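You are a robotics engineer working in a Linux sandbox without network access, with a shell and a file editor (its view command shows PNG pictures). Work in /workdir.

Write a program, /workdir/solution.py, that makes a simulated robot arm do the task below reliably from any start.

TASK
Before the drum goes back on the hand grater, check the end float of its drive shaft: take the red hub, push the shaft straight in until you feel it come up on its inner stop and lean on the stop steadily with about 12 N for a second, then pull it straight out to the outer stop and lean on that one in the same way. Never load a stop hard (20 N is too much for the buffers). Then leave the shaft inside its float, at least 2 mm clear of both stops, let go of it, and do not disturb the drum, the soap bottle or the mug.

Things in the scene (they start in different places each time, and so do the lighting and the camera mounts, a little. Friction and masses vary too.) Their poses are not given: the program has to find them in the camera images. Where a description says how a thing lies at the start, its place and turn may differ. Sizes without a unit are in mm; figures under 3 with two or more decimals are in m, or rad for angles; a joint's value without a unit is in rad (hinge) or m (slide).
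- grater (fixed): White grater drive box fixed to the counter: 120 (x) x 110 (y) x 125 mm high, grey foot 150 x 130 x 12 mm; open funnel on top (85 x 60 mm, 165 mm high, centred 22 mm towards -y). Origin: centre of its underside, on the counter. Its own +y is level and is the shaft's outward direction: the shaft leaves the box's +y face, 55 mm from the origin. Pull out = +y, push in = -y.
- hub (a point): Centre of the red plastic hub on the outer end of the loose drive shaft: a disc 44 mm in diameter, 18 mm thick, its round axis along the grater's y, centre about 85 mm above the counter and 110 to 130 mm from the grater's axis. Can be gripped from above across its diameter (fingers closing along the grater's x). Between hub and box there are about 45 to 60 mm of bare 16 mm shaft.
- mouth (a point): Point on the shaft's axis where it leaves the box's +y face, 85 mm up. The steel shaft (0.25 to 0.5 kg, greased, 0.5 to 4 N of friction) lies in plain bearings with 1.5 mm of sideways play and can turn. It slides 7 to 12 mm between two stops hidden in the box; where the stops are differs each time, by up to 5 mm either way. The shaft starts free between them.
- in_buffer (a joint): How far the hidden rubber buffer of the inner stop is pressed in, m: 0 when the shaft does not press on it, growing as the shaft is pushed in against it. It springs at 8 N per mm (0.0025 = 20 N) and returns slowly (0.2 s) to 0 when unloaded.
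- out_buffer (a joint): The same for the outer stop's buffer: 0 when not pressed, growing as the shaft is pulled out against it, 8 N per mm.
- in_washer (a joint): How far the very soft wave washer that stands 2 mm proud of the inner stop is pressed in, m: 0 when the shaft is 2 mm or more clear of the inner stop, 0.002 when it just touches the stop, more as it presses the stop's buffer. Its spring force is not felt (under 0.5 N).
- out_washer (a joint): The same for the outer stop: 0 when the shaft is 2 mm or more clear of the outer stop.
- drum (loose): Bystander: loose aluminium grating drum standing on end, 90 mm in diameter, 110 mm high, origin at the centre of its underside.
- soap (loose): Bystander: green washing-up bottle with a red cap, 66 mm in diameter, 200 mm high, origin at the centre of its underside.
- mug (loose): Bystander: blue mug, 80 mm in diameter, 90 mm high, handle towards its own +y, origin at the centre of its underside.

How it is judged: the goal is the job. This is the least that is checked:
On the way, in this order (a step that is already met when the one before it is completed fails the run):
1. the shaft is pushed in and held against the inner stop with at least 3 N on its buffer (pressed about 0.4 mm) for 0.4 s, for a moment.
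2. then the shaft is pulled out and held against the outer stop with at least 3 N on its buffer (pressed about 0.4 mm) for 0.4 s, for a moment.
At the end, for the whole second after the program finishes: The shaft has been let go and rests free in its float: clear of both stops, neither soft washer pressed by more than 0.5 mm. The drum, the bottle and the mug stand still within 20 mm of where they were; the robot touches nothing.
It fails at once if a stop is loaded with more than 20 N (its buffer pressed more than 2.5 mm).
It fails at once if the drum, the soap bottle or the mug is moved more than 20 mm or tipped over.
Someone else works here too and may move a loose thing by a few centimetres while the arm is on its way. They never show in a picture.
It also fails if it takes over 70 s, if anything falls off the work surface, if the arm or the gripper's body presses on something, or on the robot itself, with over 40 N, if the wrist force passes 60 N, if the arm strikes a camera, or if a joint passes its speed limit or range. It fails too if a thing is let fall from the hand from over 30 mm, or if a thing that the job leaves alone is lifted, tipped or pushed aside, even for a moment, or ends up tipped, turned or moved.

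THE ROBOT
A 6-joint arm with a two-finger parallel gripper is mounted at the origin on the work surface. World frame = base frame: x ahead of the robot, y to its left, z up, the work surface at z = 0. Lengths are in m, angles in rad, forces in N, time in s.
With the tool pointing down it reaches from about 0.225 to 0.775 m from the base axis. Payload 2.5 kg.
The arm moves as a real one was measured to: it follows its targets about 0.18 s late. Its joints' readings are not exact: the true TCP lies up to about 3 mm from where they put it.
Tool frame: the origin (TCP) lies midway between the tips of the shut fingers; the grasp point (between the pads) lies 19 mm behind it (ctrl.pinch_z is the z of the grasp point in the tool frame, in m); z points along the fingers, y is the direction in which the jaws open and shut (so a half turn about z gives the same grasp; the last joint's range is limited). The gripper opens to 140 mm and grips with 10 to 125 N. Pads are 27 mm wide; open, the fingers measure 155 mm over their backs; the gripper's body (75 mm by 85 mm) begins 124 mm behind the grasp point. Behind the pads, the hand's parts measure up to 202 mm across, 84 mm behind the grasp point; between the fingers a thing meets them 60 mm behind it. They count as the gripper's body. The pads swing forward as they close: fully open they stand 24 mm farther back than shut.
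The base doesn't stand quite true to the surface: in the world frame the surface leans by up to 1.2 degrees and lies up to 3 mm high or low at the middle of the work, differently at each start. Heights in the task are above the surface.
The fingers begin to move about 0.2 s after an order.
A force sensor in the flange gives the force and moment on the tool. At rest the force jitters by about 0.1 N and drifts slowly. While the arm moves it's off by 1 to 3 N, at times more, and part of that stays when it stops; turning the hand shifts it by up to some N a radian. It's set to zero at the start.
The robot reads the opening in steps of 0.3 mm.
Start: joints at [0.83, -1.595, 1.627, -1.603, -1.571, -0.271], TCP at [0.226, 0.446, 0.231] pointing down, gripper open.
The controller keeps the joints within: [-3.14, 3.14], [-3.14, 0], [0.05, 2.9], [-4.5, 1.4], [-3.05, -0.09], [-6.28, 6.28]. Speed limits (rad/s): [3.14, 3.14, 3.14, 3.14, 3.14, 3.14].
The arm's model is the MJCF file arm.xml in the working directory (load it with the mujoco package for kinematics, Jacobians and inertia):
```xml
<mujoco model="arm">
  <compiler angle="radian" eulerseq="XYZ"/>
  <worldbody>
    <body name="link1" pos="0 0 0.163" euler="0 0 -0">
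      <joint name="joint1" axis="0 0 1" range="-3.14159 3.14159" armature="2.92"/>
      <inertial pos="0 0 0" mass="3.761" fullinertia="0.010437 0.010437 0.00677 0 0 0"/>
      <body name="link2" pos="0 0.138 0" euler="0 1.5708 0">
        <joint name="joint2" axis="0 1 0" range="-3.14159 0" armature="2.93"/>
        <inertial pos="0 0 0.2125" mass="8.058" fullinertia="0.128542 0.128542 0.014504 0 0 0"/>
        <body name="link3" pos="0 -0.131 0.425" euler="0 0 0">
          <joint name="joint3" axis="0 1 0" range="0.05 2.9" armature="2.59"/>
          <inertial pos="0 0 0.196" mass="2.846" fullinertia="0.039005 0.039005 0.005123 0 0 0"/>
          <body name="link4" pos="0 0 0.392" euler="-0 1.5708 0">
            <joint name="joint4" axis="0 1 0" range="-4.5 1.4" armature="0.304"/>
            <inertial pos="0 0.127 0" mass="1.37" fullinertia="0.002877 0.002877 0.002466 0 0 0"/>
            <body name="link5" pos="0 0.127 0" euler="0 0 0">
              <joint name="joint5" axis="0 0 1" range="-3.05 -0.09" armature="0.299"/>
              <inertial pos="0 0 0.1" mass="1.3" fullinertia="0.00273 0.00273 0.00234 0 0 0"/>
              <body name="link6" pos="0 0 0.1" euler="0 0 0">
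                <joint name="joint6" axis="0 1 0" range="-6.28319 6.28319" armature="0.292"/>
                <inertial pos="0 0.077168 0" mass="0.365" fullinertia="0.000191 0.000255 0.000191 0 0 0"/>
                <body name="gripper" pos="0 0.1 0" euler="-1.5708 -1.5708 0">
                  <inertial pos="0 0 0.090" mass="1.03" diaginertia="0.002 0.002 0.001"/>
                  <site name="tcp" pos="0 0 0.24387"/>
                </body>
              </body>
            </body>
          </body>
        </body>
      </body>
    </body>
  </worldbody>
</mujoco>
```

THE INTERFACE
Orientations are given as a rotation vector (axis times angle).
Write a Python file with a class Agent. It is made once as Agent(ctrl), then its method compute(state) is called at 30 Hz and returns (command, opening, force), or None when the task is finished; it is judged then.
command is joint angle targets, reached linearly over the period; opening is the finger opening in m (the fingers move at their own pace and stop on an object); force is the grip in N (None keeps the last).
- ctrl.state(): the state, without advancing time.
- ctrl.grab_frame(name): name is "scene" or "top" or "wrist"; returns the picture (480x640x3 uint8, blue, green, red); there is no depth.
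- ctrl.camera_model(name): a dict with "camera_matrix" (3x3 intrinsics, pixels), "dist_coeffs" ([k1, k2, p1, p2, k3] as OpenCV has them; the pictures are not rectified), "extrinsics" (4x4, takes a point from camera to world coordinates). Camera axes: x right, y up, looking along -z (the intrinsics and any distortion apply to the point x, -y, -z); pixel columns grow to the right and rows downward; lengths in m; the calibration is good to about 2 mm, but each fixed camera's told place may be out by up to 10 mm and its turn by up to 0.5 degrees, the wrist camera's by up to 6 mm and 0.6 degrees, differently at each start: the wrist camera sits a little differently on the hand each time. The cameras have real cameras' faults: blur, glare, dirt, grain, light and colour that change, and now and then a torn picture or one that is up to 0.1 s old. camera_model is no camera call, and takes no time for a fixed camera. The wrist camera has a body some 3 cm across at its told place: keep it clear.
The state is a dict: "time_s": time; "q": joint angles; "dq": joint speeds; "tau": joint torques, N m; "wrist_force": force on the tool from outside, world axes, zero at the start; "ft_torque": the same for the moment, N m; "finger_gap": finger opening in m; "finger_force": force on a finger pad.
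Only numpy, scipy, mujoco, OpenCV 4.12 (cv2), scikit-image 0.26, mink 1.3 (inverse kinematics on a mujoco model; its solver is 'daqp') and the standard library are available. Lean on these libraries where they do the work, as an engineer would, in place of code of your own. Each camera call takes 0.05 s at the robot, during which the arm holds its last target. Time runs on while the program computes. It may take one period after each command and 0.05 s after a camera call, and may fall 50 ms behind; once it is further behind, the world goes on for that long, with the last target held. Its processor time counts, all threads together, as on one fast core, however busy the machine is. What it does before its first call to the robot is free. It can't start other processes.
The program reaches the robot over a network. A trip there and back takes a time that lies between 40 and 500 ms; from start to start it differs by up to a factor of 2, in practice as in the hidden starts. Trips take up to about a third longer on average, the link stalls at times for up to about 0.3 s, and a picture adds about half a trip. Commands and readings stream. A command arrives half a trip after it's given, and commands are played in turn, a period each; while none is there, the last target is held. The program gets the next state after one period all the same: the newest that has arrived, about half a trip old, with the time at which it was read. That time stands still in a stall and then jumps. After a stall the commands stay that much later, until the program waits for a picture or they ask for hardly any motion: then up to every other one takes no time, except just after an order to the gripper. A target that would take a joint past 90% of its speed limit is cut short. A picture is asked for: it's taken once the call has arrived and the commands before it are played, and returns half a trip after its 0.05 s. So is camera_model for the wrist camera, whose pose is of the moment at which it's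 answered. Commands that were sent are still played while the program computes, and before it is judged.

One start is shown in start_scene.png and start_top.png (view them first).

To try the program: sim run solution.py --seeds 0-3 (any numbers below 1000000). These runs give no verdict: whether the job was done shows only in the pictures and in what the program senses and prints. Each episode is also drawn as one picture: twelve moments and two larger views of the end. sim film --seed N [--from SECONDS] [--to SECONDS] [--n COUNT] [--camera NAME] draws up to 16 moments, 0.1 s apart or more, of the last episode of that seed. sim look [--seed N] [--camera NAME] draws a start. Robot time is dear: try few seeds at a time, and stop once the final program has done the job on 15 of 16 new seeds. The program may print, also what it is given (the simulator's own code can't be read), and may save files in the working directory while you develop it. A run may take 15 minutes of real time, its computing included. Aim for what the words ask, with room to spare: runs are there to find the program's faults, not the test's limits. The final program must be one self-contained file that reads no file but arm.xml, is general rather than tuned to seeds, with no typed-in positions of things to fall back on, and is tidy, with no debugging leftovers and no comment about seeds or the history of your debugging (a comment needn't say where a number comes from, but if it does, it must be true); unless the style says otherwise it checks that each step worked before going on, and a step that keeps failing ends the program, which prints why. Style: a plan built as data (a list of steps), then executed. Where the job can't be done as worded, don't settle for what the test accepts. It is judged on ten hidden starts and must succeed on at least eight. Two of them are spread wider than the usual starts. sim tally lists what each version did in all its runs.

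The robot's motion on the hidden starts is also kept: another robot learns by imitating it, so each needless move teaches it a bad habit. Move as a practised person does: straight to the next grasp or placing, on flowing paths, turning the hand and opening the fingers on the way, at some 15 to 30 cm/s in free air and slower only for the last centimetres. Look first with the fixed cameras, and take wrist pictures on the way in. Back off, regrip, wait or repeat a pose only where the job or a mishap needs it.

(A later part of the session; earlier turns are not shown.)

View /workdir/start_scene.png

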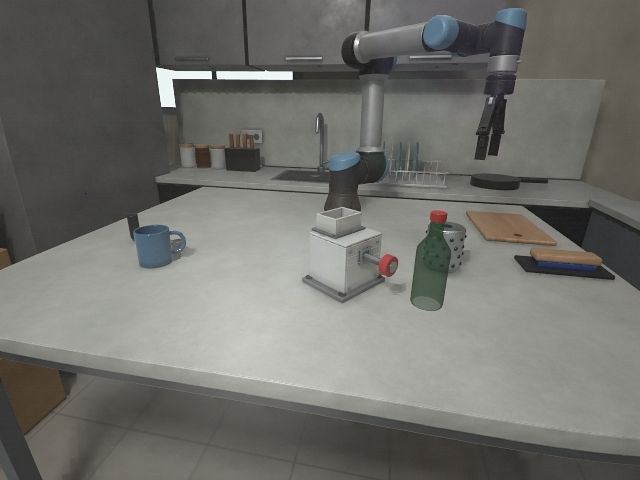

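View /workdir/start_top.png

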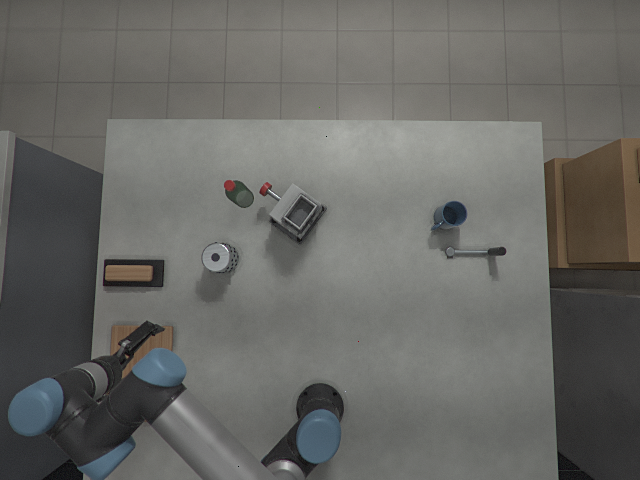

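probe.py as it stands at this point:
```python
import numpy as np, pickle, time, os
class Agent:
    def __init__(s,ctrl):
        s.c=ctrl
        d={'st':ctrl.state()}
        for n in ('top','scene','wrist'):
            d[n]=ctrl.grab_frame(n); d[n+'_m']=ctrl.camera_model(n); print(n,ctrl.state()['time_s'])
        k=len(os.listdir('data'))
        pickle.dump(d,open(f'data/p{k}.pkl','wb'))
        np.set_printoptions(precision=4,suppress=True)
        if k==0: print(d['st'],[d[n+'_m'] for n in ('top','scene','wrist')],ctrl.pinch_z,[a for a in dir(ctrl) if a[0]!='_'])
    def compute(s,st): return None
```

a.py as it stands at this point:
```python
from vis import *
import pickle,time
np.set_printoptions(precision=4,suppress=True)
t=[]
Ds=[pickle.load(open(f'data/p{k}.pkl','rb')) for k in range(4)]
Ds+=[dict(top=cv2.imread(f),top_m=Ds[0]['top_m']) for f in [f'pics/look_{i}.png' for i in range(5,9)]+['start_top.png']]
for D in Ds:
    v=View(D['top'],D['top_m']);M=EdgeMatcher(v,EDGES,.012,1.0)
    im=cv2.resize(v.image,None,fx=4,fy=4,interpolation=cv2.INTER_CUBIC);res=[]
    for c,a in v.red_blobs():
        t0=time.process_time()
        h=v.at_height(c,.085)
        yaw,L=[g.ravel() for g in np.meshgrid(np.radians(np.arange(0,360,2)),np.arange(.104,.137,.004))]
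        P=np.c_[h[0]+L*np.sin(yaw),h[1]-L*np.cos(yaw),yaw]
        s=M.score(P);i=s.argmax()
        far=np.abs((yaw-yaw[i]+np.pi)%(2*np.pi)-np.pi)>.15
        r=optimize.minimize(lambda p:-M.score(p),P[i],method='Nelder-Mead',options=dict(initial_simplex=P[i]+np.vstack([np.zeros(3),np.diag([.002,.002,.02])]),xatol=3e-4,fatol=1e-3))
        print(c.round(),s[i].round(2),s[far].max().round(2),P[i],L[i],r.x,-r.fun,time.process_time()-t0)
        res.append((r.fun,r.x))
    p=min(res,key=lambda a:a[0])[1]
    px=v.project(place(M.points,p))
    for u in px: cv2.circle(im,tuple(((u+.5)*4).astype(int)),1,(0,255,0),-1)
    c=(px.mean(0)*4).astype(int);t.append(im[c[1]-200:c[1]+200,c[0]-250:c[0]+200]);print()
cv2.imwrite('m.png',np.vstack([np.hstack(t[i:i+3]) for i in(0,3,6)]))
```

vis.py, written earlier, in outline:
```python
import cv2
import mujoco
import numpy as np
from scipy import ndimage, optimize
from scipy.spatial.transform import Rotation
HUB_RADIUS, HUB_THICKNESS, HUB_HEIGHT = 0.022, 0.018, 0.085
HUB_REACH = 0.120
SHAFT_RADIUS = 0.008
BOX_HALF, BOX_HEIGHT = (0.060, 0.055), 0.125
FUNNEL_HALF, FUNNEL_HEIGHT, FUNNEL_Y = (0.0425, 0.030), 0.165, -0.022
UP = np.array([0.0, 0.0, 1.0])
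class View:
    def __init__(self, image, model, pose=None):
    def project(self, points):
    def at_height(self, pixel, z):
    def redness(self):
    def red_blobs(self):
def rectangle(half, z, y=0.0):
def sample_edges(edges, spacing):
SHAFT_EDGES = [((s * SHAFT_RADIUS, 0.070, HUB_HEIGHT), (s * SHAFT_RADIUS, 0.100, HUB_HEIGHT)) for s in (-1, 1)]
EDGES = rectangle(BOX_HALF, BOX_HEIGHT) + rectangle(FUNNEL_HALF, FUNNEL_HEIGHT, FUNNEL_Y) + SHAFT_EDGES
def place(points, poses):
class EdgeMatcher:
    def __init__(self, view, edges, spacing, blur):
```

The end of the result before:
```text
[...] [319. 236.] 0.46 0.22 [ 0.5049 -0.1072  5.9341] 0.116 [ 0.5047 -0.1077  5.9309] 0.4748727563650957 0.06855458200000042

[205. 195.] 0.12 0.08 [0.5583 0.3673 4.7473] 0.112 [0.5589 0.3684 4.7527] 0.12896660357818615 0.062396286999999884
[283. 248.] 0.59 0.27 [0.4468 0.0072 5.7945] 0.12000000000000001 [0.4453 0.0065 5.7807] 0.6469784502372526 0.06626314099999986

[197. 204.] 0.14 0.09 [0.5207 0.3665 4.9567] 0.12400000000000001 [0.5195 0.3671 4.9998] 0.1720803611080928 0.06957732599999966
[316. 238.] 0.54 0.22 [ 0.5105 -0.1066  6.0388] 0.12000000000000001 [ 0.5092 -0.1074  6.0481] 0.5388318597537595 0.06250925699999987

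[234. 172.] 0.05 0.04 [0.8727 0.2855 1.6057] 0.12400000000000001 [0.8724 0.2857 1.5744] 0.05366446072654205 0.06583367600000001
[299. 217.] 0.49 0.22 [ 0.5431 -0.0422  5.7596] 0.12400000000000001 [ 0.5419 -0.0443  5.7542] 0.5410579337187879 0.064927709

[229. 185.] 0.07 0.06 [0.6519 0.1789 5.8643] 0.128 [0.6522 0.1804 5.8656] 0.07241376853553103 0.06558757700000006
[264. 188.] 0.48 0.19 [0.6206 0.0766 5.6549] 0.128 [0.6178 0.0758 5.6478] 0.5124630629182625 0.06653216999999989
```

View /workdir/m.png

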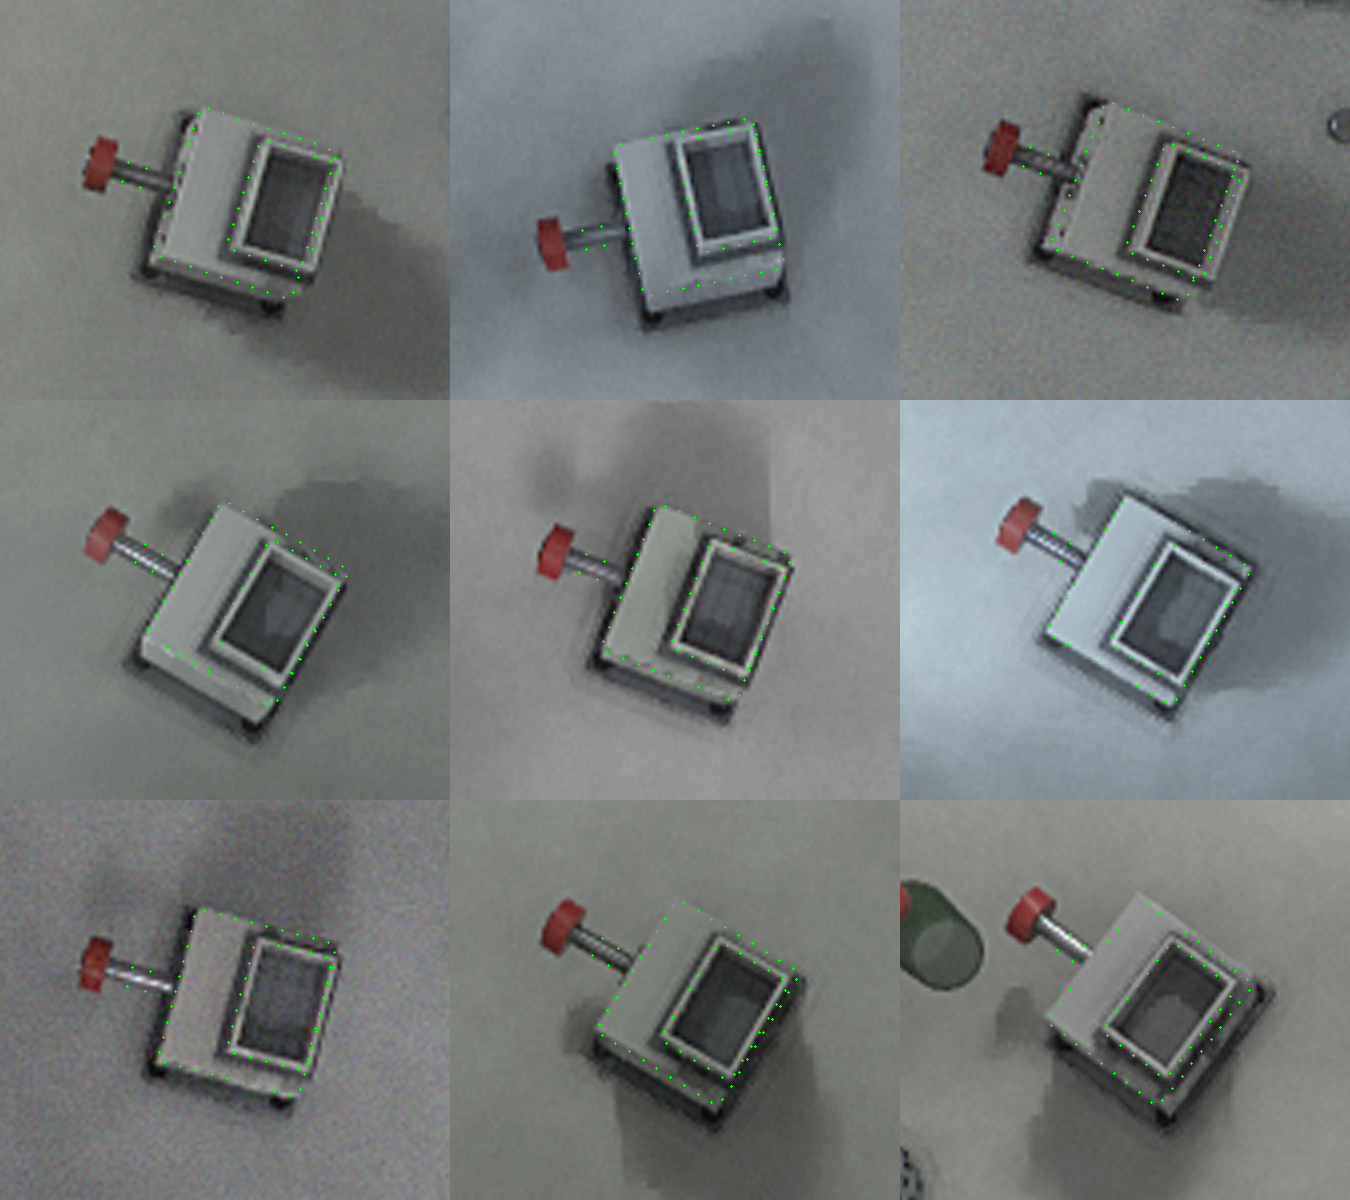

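```bash
cd /workdir; cat vis.py > probe.py; cat >> probe.py <<'E'
import pickle
class Arm:
    def __init__(self):
        self.model = mujoco.MjModel.from_xml_path("arm.xml")
        self.data = mujoco.MjData(self.model)
    def forward(self, q):
        self.data.qpos[:] = q
        mujoco.mj_kinematics(self.model, self.data)
        return self.data.site_xpos[0].copy(), self.data.site_xmat[0].reshape(3, 3).copy()
    def inverse(self, q, position, axes):
        q = np.array(q); jac = np.zeros((6, 6))
        for _ in range(10):
            p, r = self.forward(q)
            e = np.r_[position - p, Rotation.from_matrix(axes @ r.T).as_rotvec()]
            if np.linalg.norm(e) < 1e-6: break
            mujoco.mj_comPos(self.model, self.data)
            mujoco.mj_jacSite(self.model, self.data, jac[:3], jac[3:], 0)
            q += np.linalg.solve(jac, e)
        return q
def down(a): return np.array([[np.cos(a),np.sin(a),0],[np.sin(a),-np.cos(a),0],[0,0,-1]])
class Agent:
    def __init__(s,ctrl):
        s.c=ctrl;s.arm=Arm();s.g=s.run()
    def compute(s,st):
        s.st=st
        return next(s.g,None)
    def run(s):
        c=s.c;D={'log':[]}
        for n in('top','scene','wrist'):D[n]=c.grab_frame(n);D[n+'_m']=c.camera_model(n)
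        v=View(D['top'],D['top_m']);M=EdgeMatcher(v,EDGES,.012,1.0);res=[]
        for cc,a in v.red_blobs():
            h=v.at_height(cc,.085)
            yaw,L=[g.ravel() for g in np.meshgrid(np.radians(np.arange(-180,180,2)),np.arange(.104,.137,.004))]
            P=np.c_[h[0]+L*np.sin(yaw),h[1]-L*np.cos(yaw),yaw]
            sc=M.score(P);i=sc.argmax();res.append((sc[i],P[i],h))
        _,P,h=max(res,key=lambda a:a[0]);D['P']=P;D['h']=h;print(P,h)
        q=s.st['q'];p0,R0=s.arm.forward(q);a0=np.arctan2(R0[1,0],R0[0,0]);a1=P[2]+np.pi/2
        B=np.array([p0,[*(p0+h)[:2]/2,.26],[*h[:2],.27],[*h[:2],.18]])
        for i in range(1,91):
            u=(1-np.cos(np.pi*i/90))/2
            p=np.array([(1-u)**3,3*u*(1-u)**2,3*u*u*(1-u),u**3])@B
            q=s.arm.inverse(q,p,down(a0+(a1-a0)*u));D['log'].append((q,s.st));yield q,.075,40
        D['w']=[]
        for k in range(2):
            im=c.grab_frame('wrist');st=c.state();D['w'].append((im,st,c.camera_model('wrist')))
            for i in range(15):D['log'].append((q,s.st));yield q,.075,40
        R=down(a1)
        for i in range(1,21):
            q=s.arm.inverse(q,B[3]-UP*.06*(1-np.cos(np.pi*i/20))/2,R);D['log'].append((q,s.st));yield q,.075,40
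        for i in range(15):D['log'].append((q,s.st));yield q,.075,40
        im=c.grab_frame('wrist');st=c.state();D['w'].append((im,st,c.camera_model('wrist')))
        pickle.dump(D,open('data/w%d.pkl'%(h[0]*1000),'wb'))
E
sim run probe.py --seeds 0-3; python3 -c "
import pickle,glob,cv2,numpy as np
r=[]
for f in sorted(glob.glob('data/w*')):
    D=pickle.load(open(f,'rb'));r.append(np.hstack([w[0] for w in D['w']]))
cv2.imwrite('m.png',np.vstack(r))"
```

View /workdir/m.png

```text
seed 0: ran (7.92 s, 0.05 s of it while the program computed)
  peaks (forces smoothed over 0.04 s; joint_speed as a share of its limit): {'wrist_N': 0.75, 'joint_speed': 0.25}
  printed:
    [ 0.60824451 -0.12246854 -0.52359878] [ 0.67024451 -0.01508139  0.085     ]
seed 1: ran (7.57 s, 0.08 s of it while the program computed)
  peaks (forces smoothed over 0.04 s; joint_speed as a share of its limit): {'wrist_N': 0.65, 'joint_speed': 0.29}
  printed:
    [ 0.64821721 -0.01561137  0.17453293] [0.62737943 0.10256556 0.085     ]
seed 2: ran (7.58 s, 0.05 s of it while the program computed)
  peaks (forces smoothed over 0.04 s; joint_speed as a share of its limit): {'wrist_N': 0.75, 'joint_speed': 0.35}
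  printed:
    [ 0.44089208 -0.22563017 -0.34906585] [ 0.47919834 -0.1203846   0.085     ]
seed 3: ran (7.88 s, 0.06 s of it while the program computed)
  peaks (forces smoothed over 0.04 s; joint_speed as a share of its limit): {'wrist_N': 0.78, 'joint_speed': 0.32}
  printed:
    [ 0.54490475 -0.20082979 -0.31415927] [ 0.57951465 -0.09431146  0.085     ]
seed 0 drawn, picture: /workdir/pics/film_8_0.png
seed 1 drawn, picture: /workdir/pics/film_8_1.png
seed 2 drawn, picture: /workdir/pics/film_8_2.png
seed 3 drawn, picture: /workdir/pics/film_8_3.png
4 run
```

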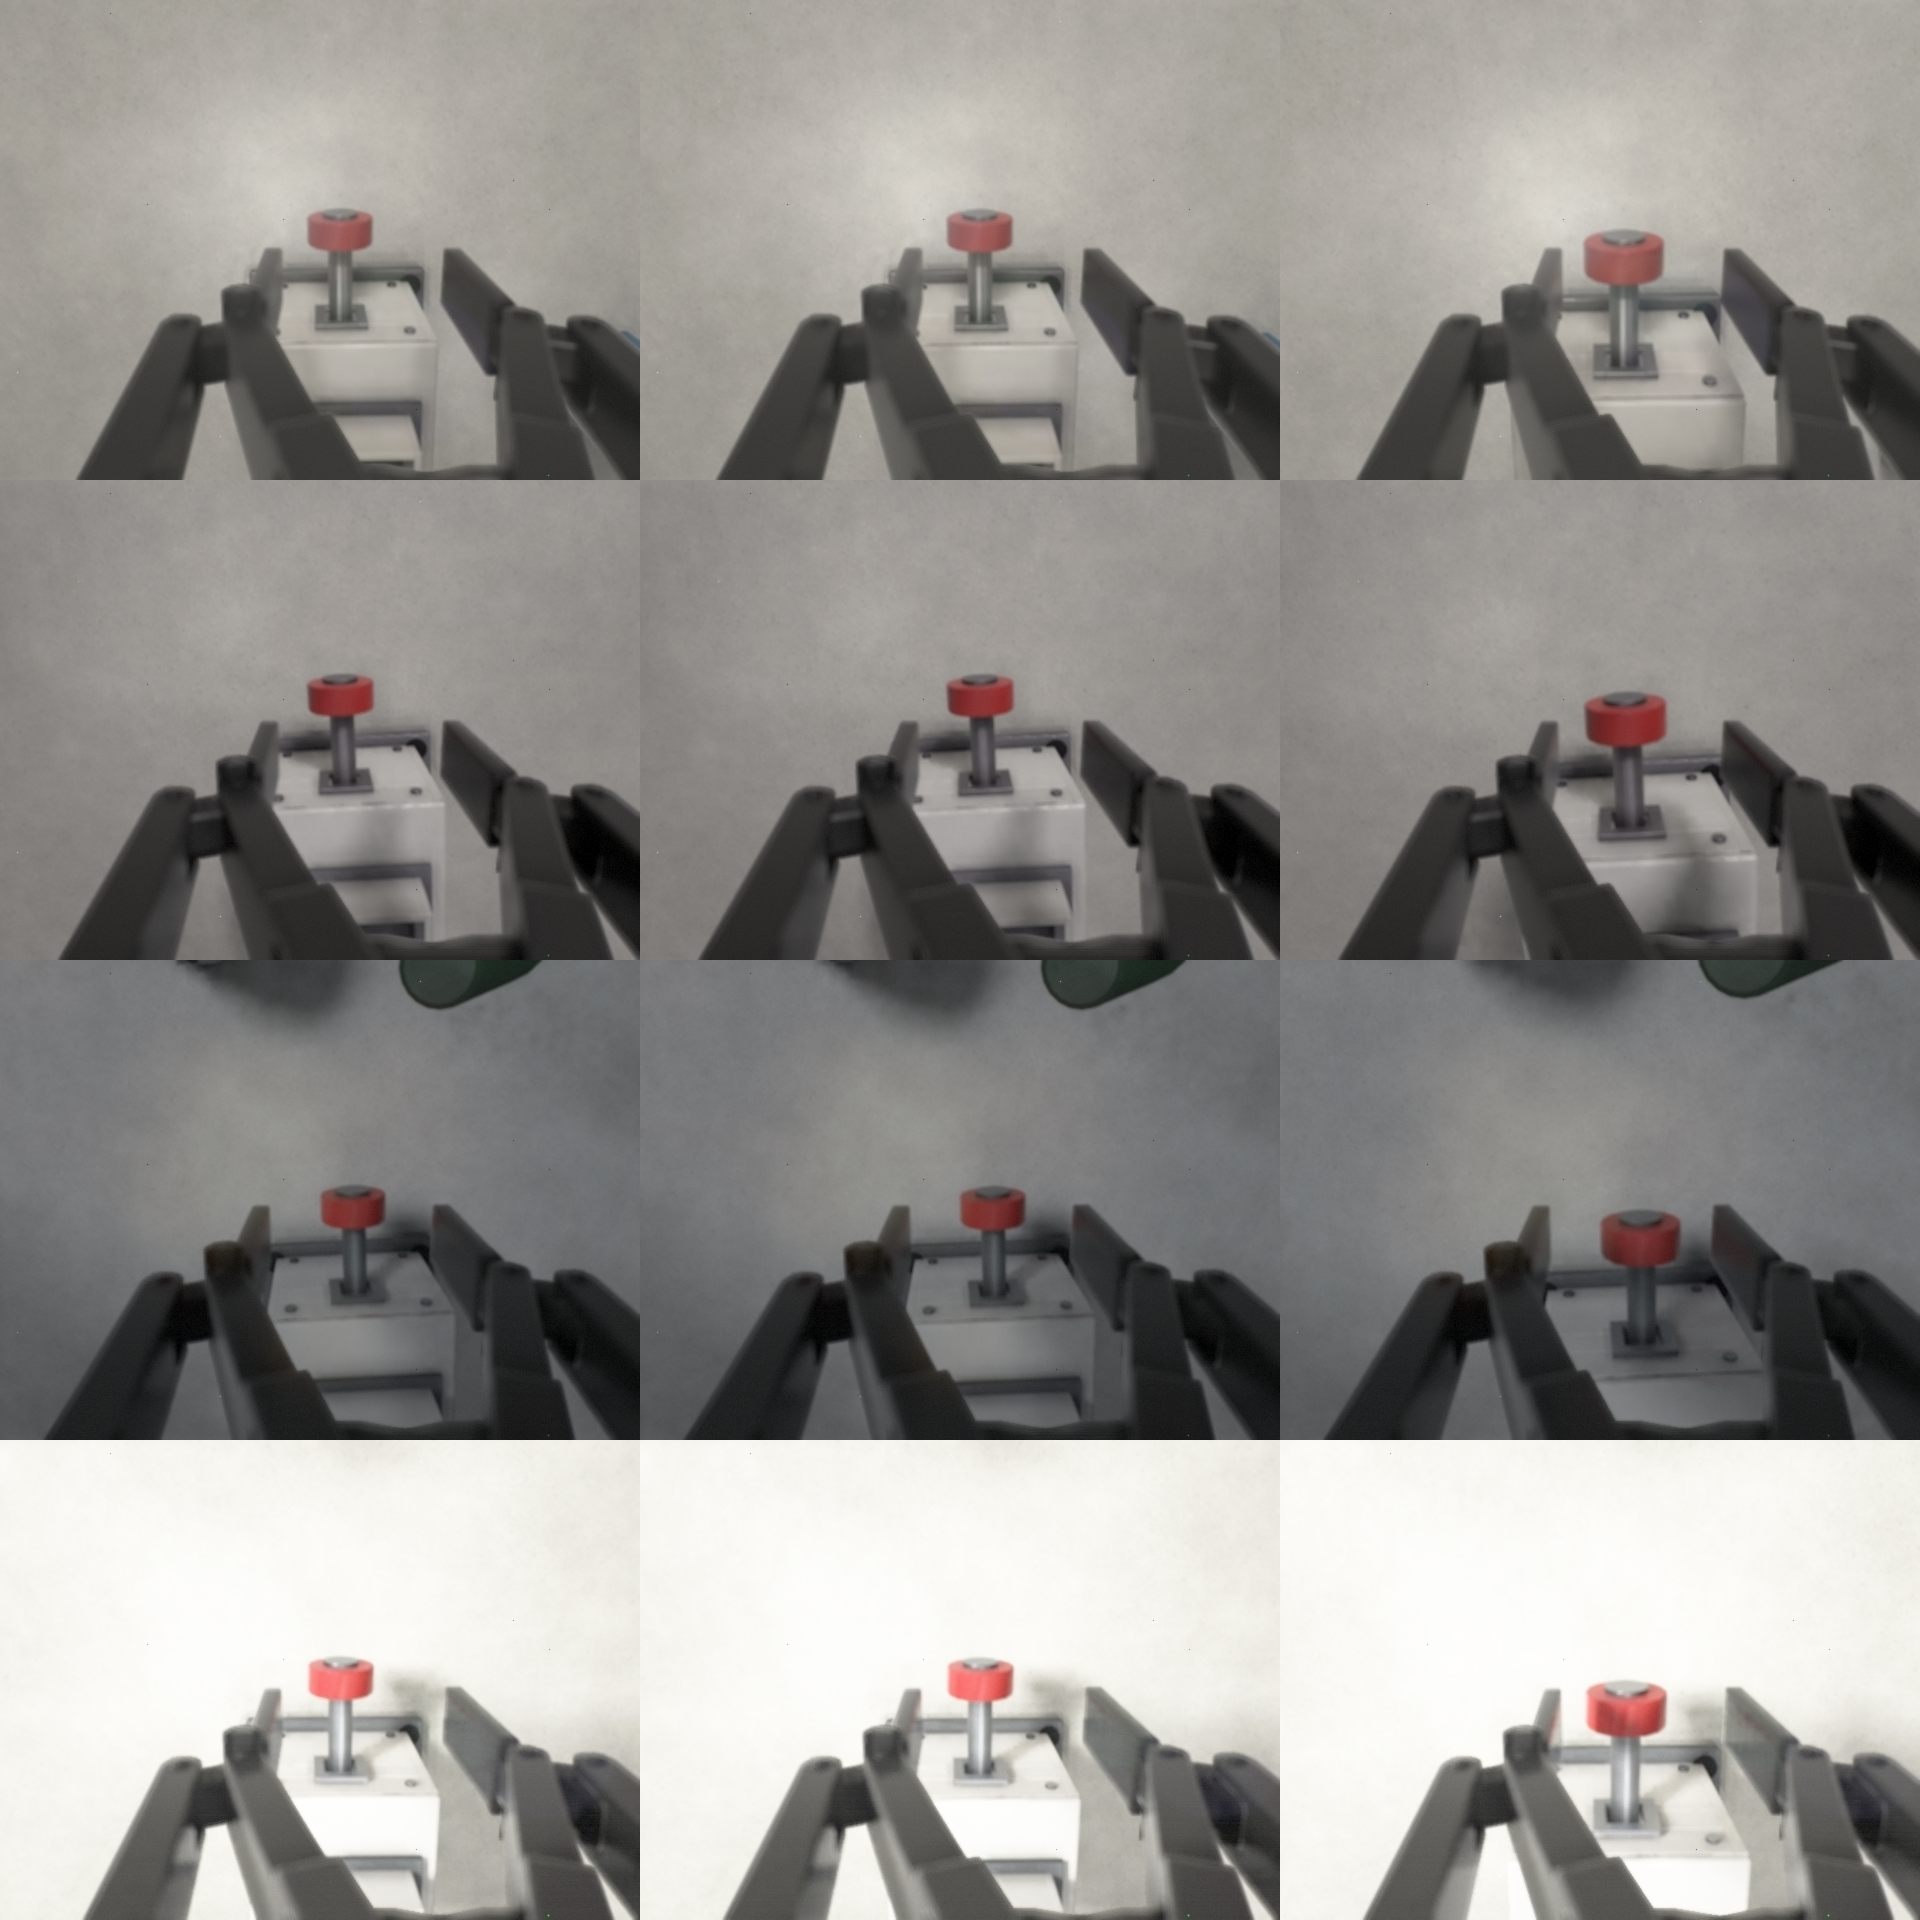

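```bash
cd /workdir; cat > a.py <<'E'
from probe import *
import glob
np.set_printoptions(precision=2,suppress=True,linewidth=160)
A=Arm();t=[]
for j,f in enumerate(sorted(glob.glob('data/w*'))):
    D=pickle.load(open(f,'rb'))
    if j<2:
      for q,s in D['log'][60::4]:
        print(round(s['time_s'],2),A.forward(q)[0]*1e3,(A.forward(s['q'])[0]-A.forward(q)[0])*1e3,s['wrist_force'],s['finger_gap'])
    im,st,m=D['w'][1];p,R=A.forward(st['q']);v=View(im,m);g=st['finger_gap']/2
    big=cv2.resize(im,None,fx=4,fy=4,interpolation=cv2.INTER_CUBIC)
    for s in(-1,1):
        c=[(-.0135,s*g,-.005),(.0135,s*g,-.005),(.0135,s*(g+.0075),-.005),(.0135,s*(g+.0075),-.04)]
        cv2.polylines(big,[((v.project(p+np.array(c)@R.T)+.5)*4).astype(int)],False,(0,255,0))
    t.append(big[800:1500,900:2000])
cv2.imwrite('m.png',np.vstack([np.hstack(t[:2]),np.hstack(t[2:])]))
E
python3 a.py; python3 -c "import matplotlib"
```

View /workdir/m.png

```text
2.49 [459.89 -77.14 227.94] [-24.17  57.18  14.03] [-0.48 -0.13  0.16] 0.074908
2.62 [467.82 -94.9  219.12] [-18.83  44.25  16.4 ] [ 0.13 -0.81  0.39] 0.074908
2.76 [ 473.21 -106.98  209.9 ] [-13.72  32.03  17.82] [ 0.33  1.24 -1.38] 0.074908
2.89 [ 476.51 -114.36  200.94] [-9.2  21.37 18.03] [-1.07  0.42 -0.51] 0.074908
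3.02 [ 478.24 -118.25  192.91] [-5.57 12.84 16.99] [ 0.37 -0.75 -0.13] 0.074908
3.16 [ 478.97 -119.88  186.43] [-2.97  6.73 14.61] [ 0.41 -0.34  0.79] 0.074908
3.28 [ 479.18 -120.34  182.03] [-1.36  3.09 11.73] [ 0.45 -0.22 -0.21] 0.074908
3.42 [ 479.2  -120.38  180.08] [-0.45  0.98  6.87] [ 0.13 -0.41  0.32] 0.074908
3.76 [ 479.2  -120.38  180.  ] [-0.03  0.04  0.36] [-0.26  0.03  0.45] 0.074908
3.89 [ 479.2  -120.38  180.  ] [-0.02  0.01  0.07] [0.09 0.15 0.68] 0.074908
4.03 [ 479.2  -120.38  180.  ] [-0.01 -0.    0.01] [-0.11 -0.19  0.61] 0.074908
4.16 [ 479.2  -120.38  180.  ] [ 0.01 -0.01  0.02] [-0.23  0.08  1.01] 0.074908
4.49 [ 479.2  -120.38  180.  ] [0.   0.   0.01] [0.26 0.18 0.93] 0.074908
4.62 [ 479.2  -120.38  180.  ] [-0.   -0.01  0.  ] [0.24 0.03 0.6 ] 0.074908
4.76 [ 479.2  -120.38  180.  ] [ 0.01 -0.01  0.01] [ 0.1  -0.21  0.72] 0.074908
4.89 [ 479.2  -120.38  179.63] [-0.    0.    0.37] [ 0.08 -0.31  0.67] 0.074908
5.03 [ 479.2  -120.38  171.21] [ 0.01 -0.02  8.79] [ 0.33 -0.35  0.9 ] 0.074908
5.16 [ 479.2  -120.38  154.69] [ 0.07 -0.05 23.18] [-0.35 -0.27  1.24] 0.074908
5.29 [ 479.2  -120.38  136.38] [ 0.21 -0.11 32.5 ] [-0.18  0.69  0.3 ] 0.074908
5.42 [ 479.2  -120.38  123.27] [ 0.23 -0.11 31.33] [-0.98  0.94  0.59] 0.074908
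5.56 [ 479.2  -120.38  120.  ] [ 0.13 -0.07 17.1 ] [-1.03  0.83  0.57] 0.074908
5.69 [ 479.2  -120.38  120.  ] [-0.05  0.04  5.62] [ 0.5   0.19 -0.46] 0.074908
5.83 [ 479.2  -120.38  120.  ] [-0.05  0.01  1.41] [ 0.12 -0.18  0.52] 0.074908
5.96 [ 479.2  -120.38  120.  ] [-0.01  0.01  0.33] [-0.18  0.16  0.46] 0.074908
2.62 [552.54 -53.06 227.94] [-38.35  60.84  15.2 ] [-0.36  0.04 -1.7 ] 0.074908
2.74 [563.62 -70.   219.12] [-31.05  49.04  18.24] [0.67 0.23 0.08] 0.074908
2.88 [571.15 -81.52 209.9 ] [-22.78  35.82  19.91] [-0.04 -1.45 -0.91] 0.074908
3.02 [575.75 -88.56 200.94] [-14.82  23.17  19.73] [-0.24 -0.83 -0.72] 0.074908
3.14 [578.18 -92.27 192.91] [-9.47 14.74 19.26] [-0.86 -0.   -0.21] 0.074908
3.27 [579.2  -93.83 186.43] [-5.1  7.9 16.8] [-0.18  0.56 -0.67] 0.074908
3.41 [579.48 -94.26 182.03] [-2.3   3.53 13.07] [-0.33 -0.39 -0.22] 0.074908
3.54 [579.51 -94.31 180.08] [-0.85  1.26  8.24] [-0.72  0.72 -0.05] 0.074908
3.93 [579.51 -94.31 180.  ] [-0.03  0.03  0.27] [-0.17  0.34 -0.01] 0.074908
4.07 [579.51 -94.31 180.  ] [-0.02  0.02  0.06] [-0.13  0.14 -0.15] 0.074908
4.2 [579.51 -94.31 180.  ] [0.   0.   0.02] [-0.14  0.06  0.08] 0.074908
4.34 [579.51 -94.31 180.  ] [ 0. -0.  0.] [-0.44  0.36  0.06] 0.074908
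4.72 [579.51 -94.31 180.  ] [-0.01 -0.   -0.  ] [-0.36  0.33 -0.33] 0.074908
4.86 [579.51 -94.31 180.  ] [ 0.01 -0.01  0.01] [-0.42  0.26  0.13] 0.074908
4.98 [579.51 -94.31 180.  ] [-0.    0.01 -0.01] [-0.59  0.45 -0.2 ] 0.074908
5.12 [579.51 -94.31 179.63] [0.   0.   0.38] [-0.22  0.52 -0.02] 0.074908
5.25 [579.51 -94.31 171.21] [0.   0.01 8.79] [-0.58  0.35 -0.15] 0.074908
5.38 [579.51 -94.31 154.69] [ 0.08 -0.03 24.27] [ 0.15 -0.14  0.55] 0.074908
5.53 [579.51 -94.31 136.38] [ 0.2  -0.07 34.82] [0.   0.11 0.14] 0.074908
5.65 [579.51 -94.31 123.27] [ 0.23 -0.09 34.49] [0.38 0.27 0.91] 0.074908
5.79 [579.51 -94.31 120.  ] [ 0.14 -0.06 19.98] [-0.22 -0.08 -0.92] 0.074908
5.92 [579.51 -94.31 120.  ] [-0.04  0.01  7.12] [-1.24  0.72 -1.01] 0.074908
6.05 [579.51 -94.31 120.  ] [-0.05  0.02  1.98] [-0.47  0.01  0.07] 0.074908
6.19 [579.51 -94.31 120.  ] [-0.02  0.02  0.42] [0.18 0.32 0.31] 0.074908
Traceback (most recent call last):
  File "<string>", line 1, in <module>
    import matplotlib
ModuleNotFoundError: No module named 'matplotlib'
```

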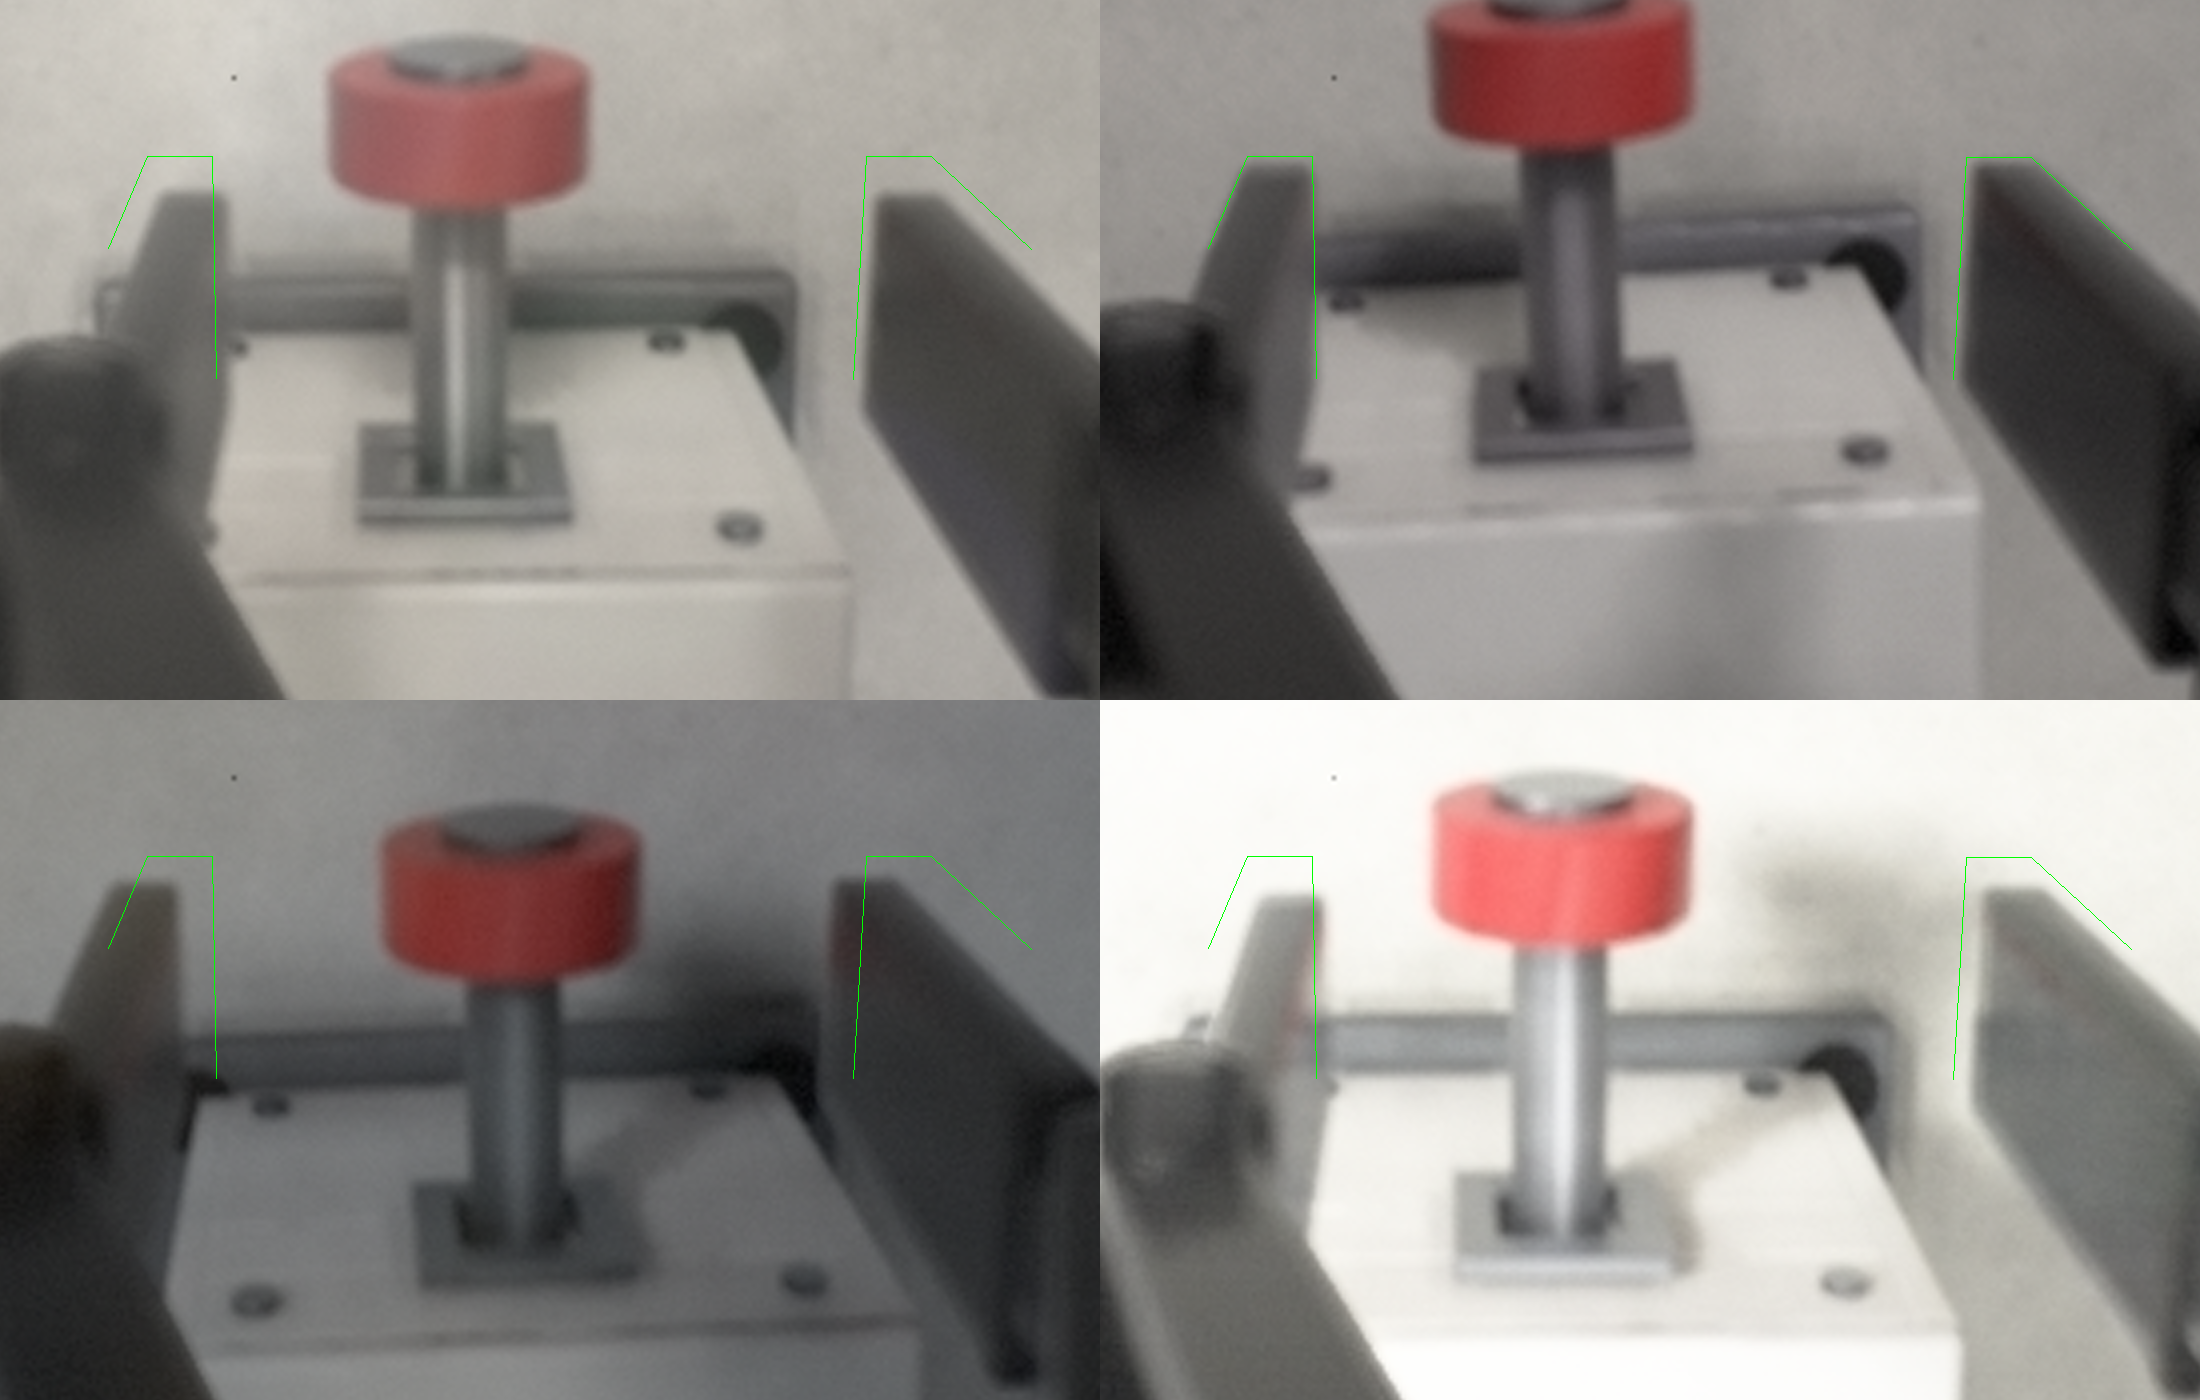

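```bash
cd /workdir; mkdir -p tops; time (for s in $(seq 100 159); do f=$(sim look --seed $s --camera top | cut -d' ' -f2); mv $f tops/$s.png; done); cat > b.py <<'E'
from vis import *
import pickle,glob
np.set_printoptions(precision=3,suppress=True)
m=pickle.load(open('data/p0.pkl','rb'))['top_m']
for f in sorted(glob.glob('tops/*')):
    v=View(cv2.imread(f),m);M=EdgeMatcher(v,EDGES,.012,1.0);res=[];rd=v.redness()
    for c,a in v.red_blobs():
        h=v.at_height(c,.085)
        yaw,L=[g.ravel() for g in np.meshgrid(np.radians(np.arange(-180,180,2)),np.arange(.104,.137,.004))]
        P=np.c_[h[0]+L*np.sin(yaw),h[1]-L*np.cos(yaw),yaw]
        s=M.score(P);i=s.argmax();res.append((s[i],P[i],h,c,a,rd[int(c[1]+.5),int(c[0]+.5)]))
    res.sort(key=lambda r:-r[0]);s,P,h,_,a,r=res[0]
    o=[]
    for x in res[1:]:
        b=v.at_height(x[3],.195)-h;o.append((round(x[0],2).item(),np.array([b[0]*np.cos(P[2])+b[1]*np.sin(P[2]),-b[0]*np.sin(P[2])+b[1]*np.cos(P[2])])))
    print(f,s.round(2),a,round(float(r),2),h[:2],np.degrees(P[2]).round(),o)
E
python3 b.py
```

```text
tops/100.png 0.42 76 0.44 [0.558 0.044] -42.0 [(0.05, array([-0.143,  0.267]))]
tops/101.png 0.5 80 0.45 [ 0.672 -0.09 ] 8.0 [(0.07, array([0.091, 0.395]))]
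tops/102.png 0.52 74 0.41 [0.483 0.05 ] 12.0 [(0.09, array([0.174, 0.249]))]
tops/103.png 0.43 81 0.48 [ 0.43  -0.064] 28.0 [(0.12, array([0.397, 0.216]))]
tops/104.png 0.46 89 0.46 [0.663 0.16 ] -4.0 [(0.09, array([-0.059,  0.123]))]
tops/105.png 0.51 68 0.35 [0.5   0.141] 8.0 [(0.06, array([0.17 , 0.127]))]
tops/106.png 0.43 81 0.43 [ 0.484 -0.123] 20.0 [(0.12, array([0.26 , 0.322]))]
tops/107.png 0.47 75 0.43 [ 0.569 -0.072] 6.0 [(0.07, array([0.131, 0.367]))]
tops/108.png 0.5 69 0.3 [0.523 0.102] -10.0 [(0.03, array([0.065, 0.176]))]
tops/109.png 0.44 91 0.49 [0.668 0.035] -28.0 [(0.06, array([-0.137,  0.21 ]))]
tops/110.png 0.5 84 0.46 [0.459 0.079] 0.0 [(0.05, array([0.239, 0.193]))]
tops/111.png 0.53 85 0.47 [0.466 0.037] 8.0 [(0.09, array([0.222, 0.269]))]
tops/112.png 0.5 82 0.41 [0.572 0.12 ] -24.0 [(0.07, array([0.029, 0.207]))]
tops/113.png 0.45 77 0.46 [ 0.599 -0.016] -2.0 [(0.07, array([0.091, 0.272]))]
tops/114.png 0.46 73 0.39 [0.629 0.055] 4.0 [(0.07, array([0.05 , 0.252]))]
tops/115.png 0.07 79 0.29 [0.726 0.383] 90.0 []
tops/116.png 0.48 81 0.41 [0.491 0.052] 50.0 [(0.06, array([0.288, 0.026]))]
tops/117.png 0.47 67 0.45 [ 0.679 -0.103] -32.0 [(0.08, array([-0.204,  0.276]))]
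tops/118.png 0.49 87 0.47 [0.651 0.034] -10.0 [(0.09, array([-0.038,  0.29 ]))]
tops/119.png 0.54 88 0.49 [ 0.545 -0.038] -24.0 [(0.09, array([-0.005,  0.323]))]
tops/120.png 0.5 76 0.43 [ 0.633 -0.117] -14.0 [(0.06, array([-0.115,  0.338]))]
tops/121.png 0.48 80 0.44 [ 0.559 -0.059] 4.0 [(0.05, array([0.088, 0.383]))]
tops/122.png 0.44 70 0.36 [0.671 0.03 ] -8.0 [(0.05, array([-0.038,  0.204]))]
tops/123.png 0.39 69 0.47 [0.582 0.035] 6.0 [(0.05, array([0.069, 0.297]))]
tops/124.png 0.47 81 0.42 [ 0.625 -0.035] 36.0 [(0.03, array([0.246, 0.21 ]))]
tops/125.png 0.5 63 0.26 [0.604 0.109] 4.0 [(0.09, array([0.036, 0.203]))]
tops/126.png 0.48 76 0.45 [0.525 0.121] 24.0 [(0.06, array([0.214, 0.058]))]
tops/127.png 0.47 73 0.31 [ 0.48  -0.091] 4.0 [(0.07, array([0.196, 0.384]))]
tops/128.png 0.46 77 0.45 [0.515 0.113] 16.0 [(0.1, array([0.131, 0.163]))]
tops/129.png 0.49 68 0.33 [ 0.4   -0.093] 16.0 [(0.06, array([0.343, 0.279]))]
tops/130.png 0.55 78 0.44 [0.457 0.04 ] -8.0 [(0.1, array([0.103, 0.325]))]
tops/131.png 0.4 76 0.44 [ 0.691 -0.08 ] -26.0 [(0.06, array([-0.19 ,  0.313]))]
tops/132.png 0.56 81 0.43 [0.421 0.031] 22.0 [(0.19, array([0.25 , 0.199]))]
tops/133.png 0.52 67 0.4 [0.41  0.037] 36.0 [(0.11, array([0.264, 0.04 ]))]
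tops/134.png 0.49 77 0.48 [0.571 0.103] 8.0 [(0.05, array([0.067, 0.138]))]
tops/135.png 0.53 82 0.46 [0.435 0.013] 44.0 [(0.08, array([0.326, 0.002]))]
tops/136.png 0.49 77 0.43 [ 0.594 -0.058] -10.0 [(0.05, array([-0.016,  0.376]))]
tops/137.png 0.48 75 0.39 [ 0.494 -0.134] -4.0 [(0.05, array([0.113, 0.494]))]
tops/138.png 0.54 78 0.47 [0.443 0.033] 10.0 [(0.07, array([0.263, 0.237]))]
tops/139.png 0.55 75 0.44 [0.485 0.052] -32.0 [(0.07, array([0.111, 0.255]))]
tops/140.png 0.54 84 0.4 [ 0.515 -0.007] -4.0 [(0.03, array([0.109, 0.298]))]
tops/141.png 0.51 78 0.45 [ 0.641 -0.035] -20.0 [(0.07, array([-0.101,  0.331]))]
tops/142.png 0.53 84 0.48 [ 0.465 -0.013] 18.0 [(0.17, array([0.232, 0.26 ]))]
tops/143.png 0.58 90 0.48 [0.599 0.045] 14.0 [(0.09, array([0.099, 0.198]))]
tops/144.png 0.46 80 0.26 [ 0.53  -0.146] -18.0 [(0.07, array([-0.026,  0.446]))]
tops/145.png 0.48 76 0.38 [0.519 0.043] 6.0 [(0.07, array([0.131, 0.228]))]
tops/146.png 0.47 80 0.46 [ 0.583 -0.127] -26.0 [(0.05, array([-0.086,  0.412]))]
tops/147.png 0.49 74 0.44 [ 0.486 -0.004] -18.0 [(0.05, array([0.153, 0.267]))]
tops/148.png 0.5 80 0.41 [ 0.428 -0.005] 28.0 [(0.08, array([0.341, 0.196]))]
tops/149.png 0.53 70 0.41 [ 0.525 -0.156] -12.0 [(0.08, array([0.048, 0.434]))]
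tops/150.png 0.38 31 0.22 [0.429 0.12 ] 6.0 [(0.06, array([0.263, 0.205]))]
tops/151.png 0.49 50 0.24 [0.581 0.071] 2.0 [(0.04, array([0.153, 0.165]))]
tops/152.png 0.04 89 0.43 [0.749 0.253] 24.0 []
tops/153.png 0.5 76 0.42 [0.436 0.098] 22.0 [(0.05, array([0.244, 0.111]))]
tops/154.png 0.52 79 0.47 [0.536 0.094] 0.0 [(0.08, array([0.094, 0.239]))]
tops/155.png 0.54 71 0.33 [0.515 0.048] -10.0 [(0.08, array([0.111, 0.223]))]
tops/156.png 0.42 55 0.28 [ 0.502 -0.158] -44.0 [(0.07, array([-0.162,  0.365]))]
tops/157.png 0.62 75 0.41 [0.449 0.169] -2.0 [(0.1, array([0.19 , 0.079]))]
tops/158.png 0.45 49 0.23 [0.536 0.16 ] 26.0 []
tops/159.png 0.44 71 0.42 [ 0.603 -0.107] -30.0 [(0.05, array([-0.131,  0.341]))]

real	3m37.019s
user	0m2.529s
sys	0m0.742s
```

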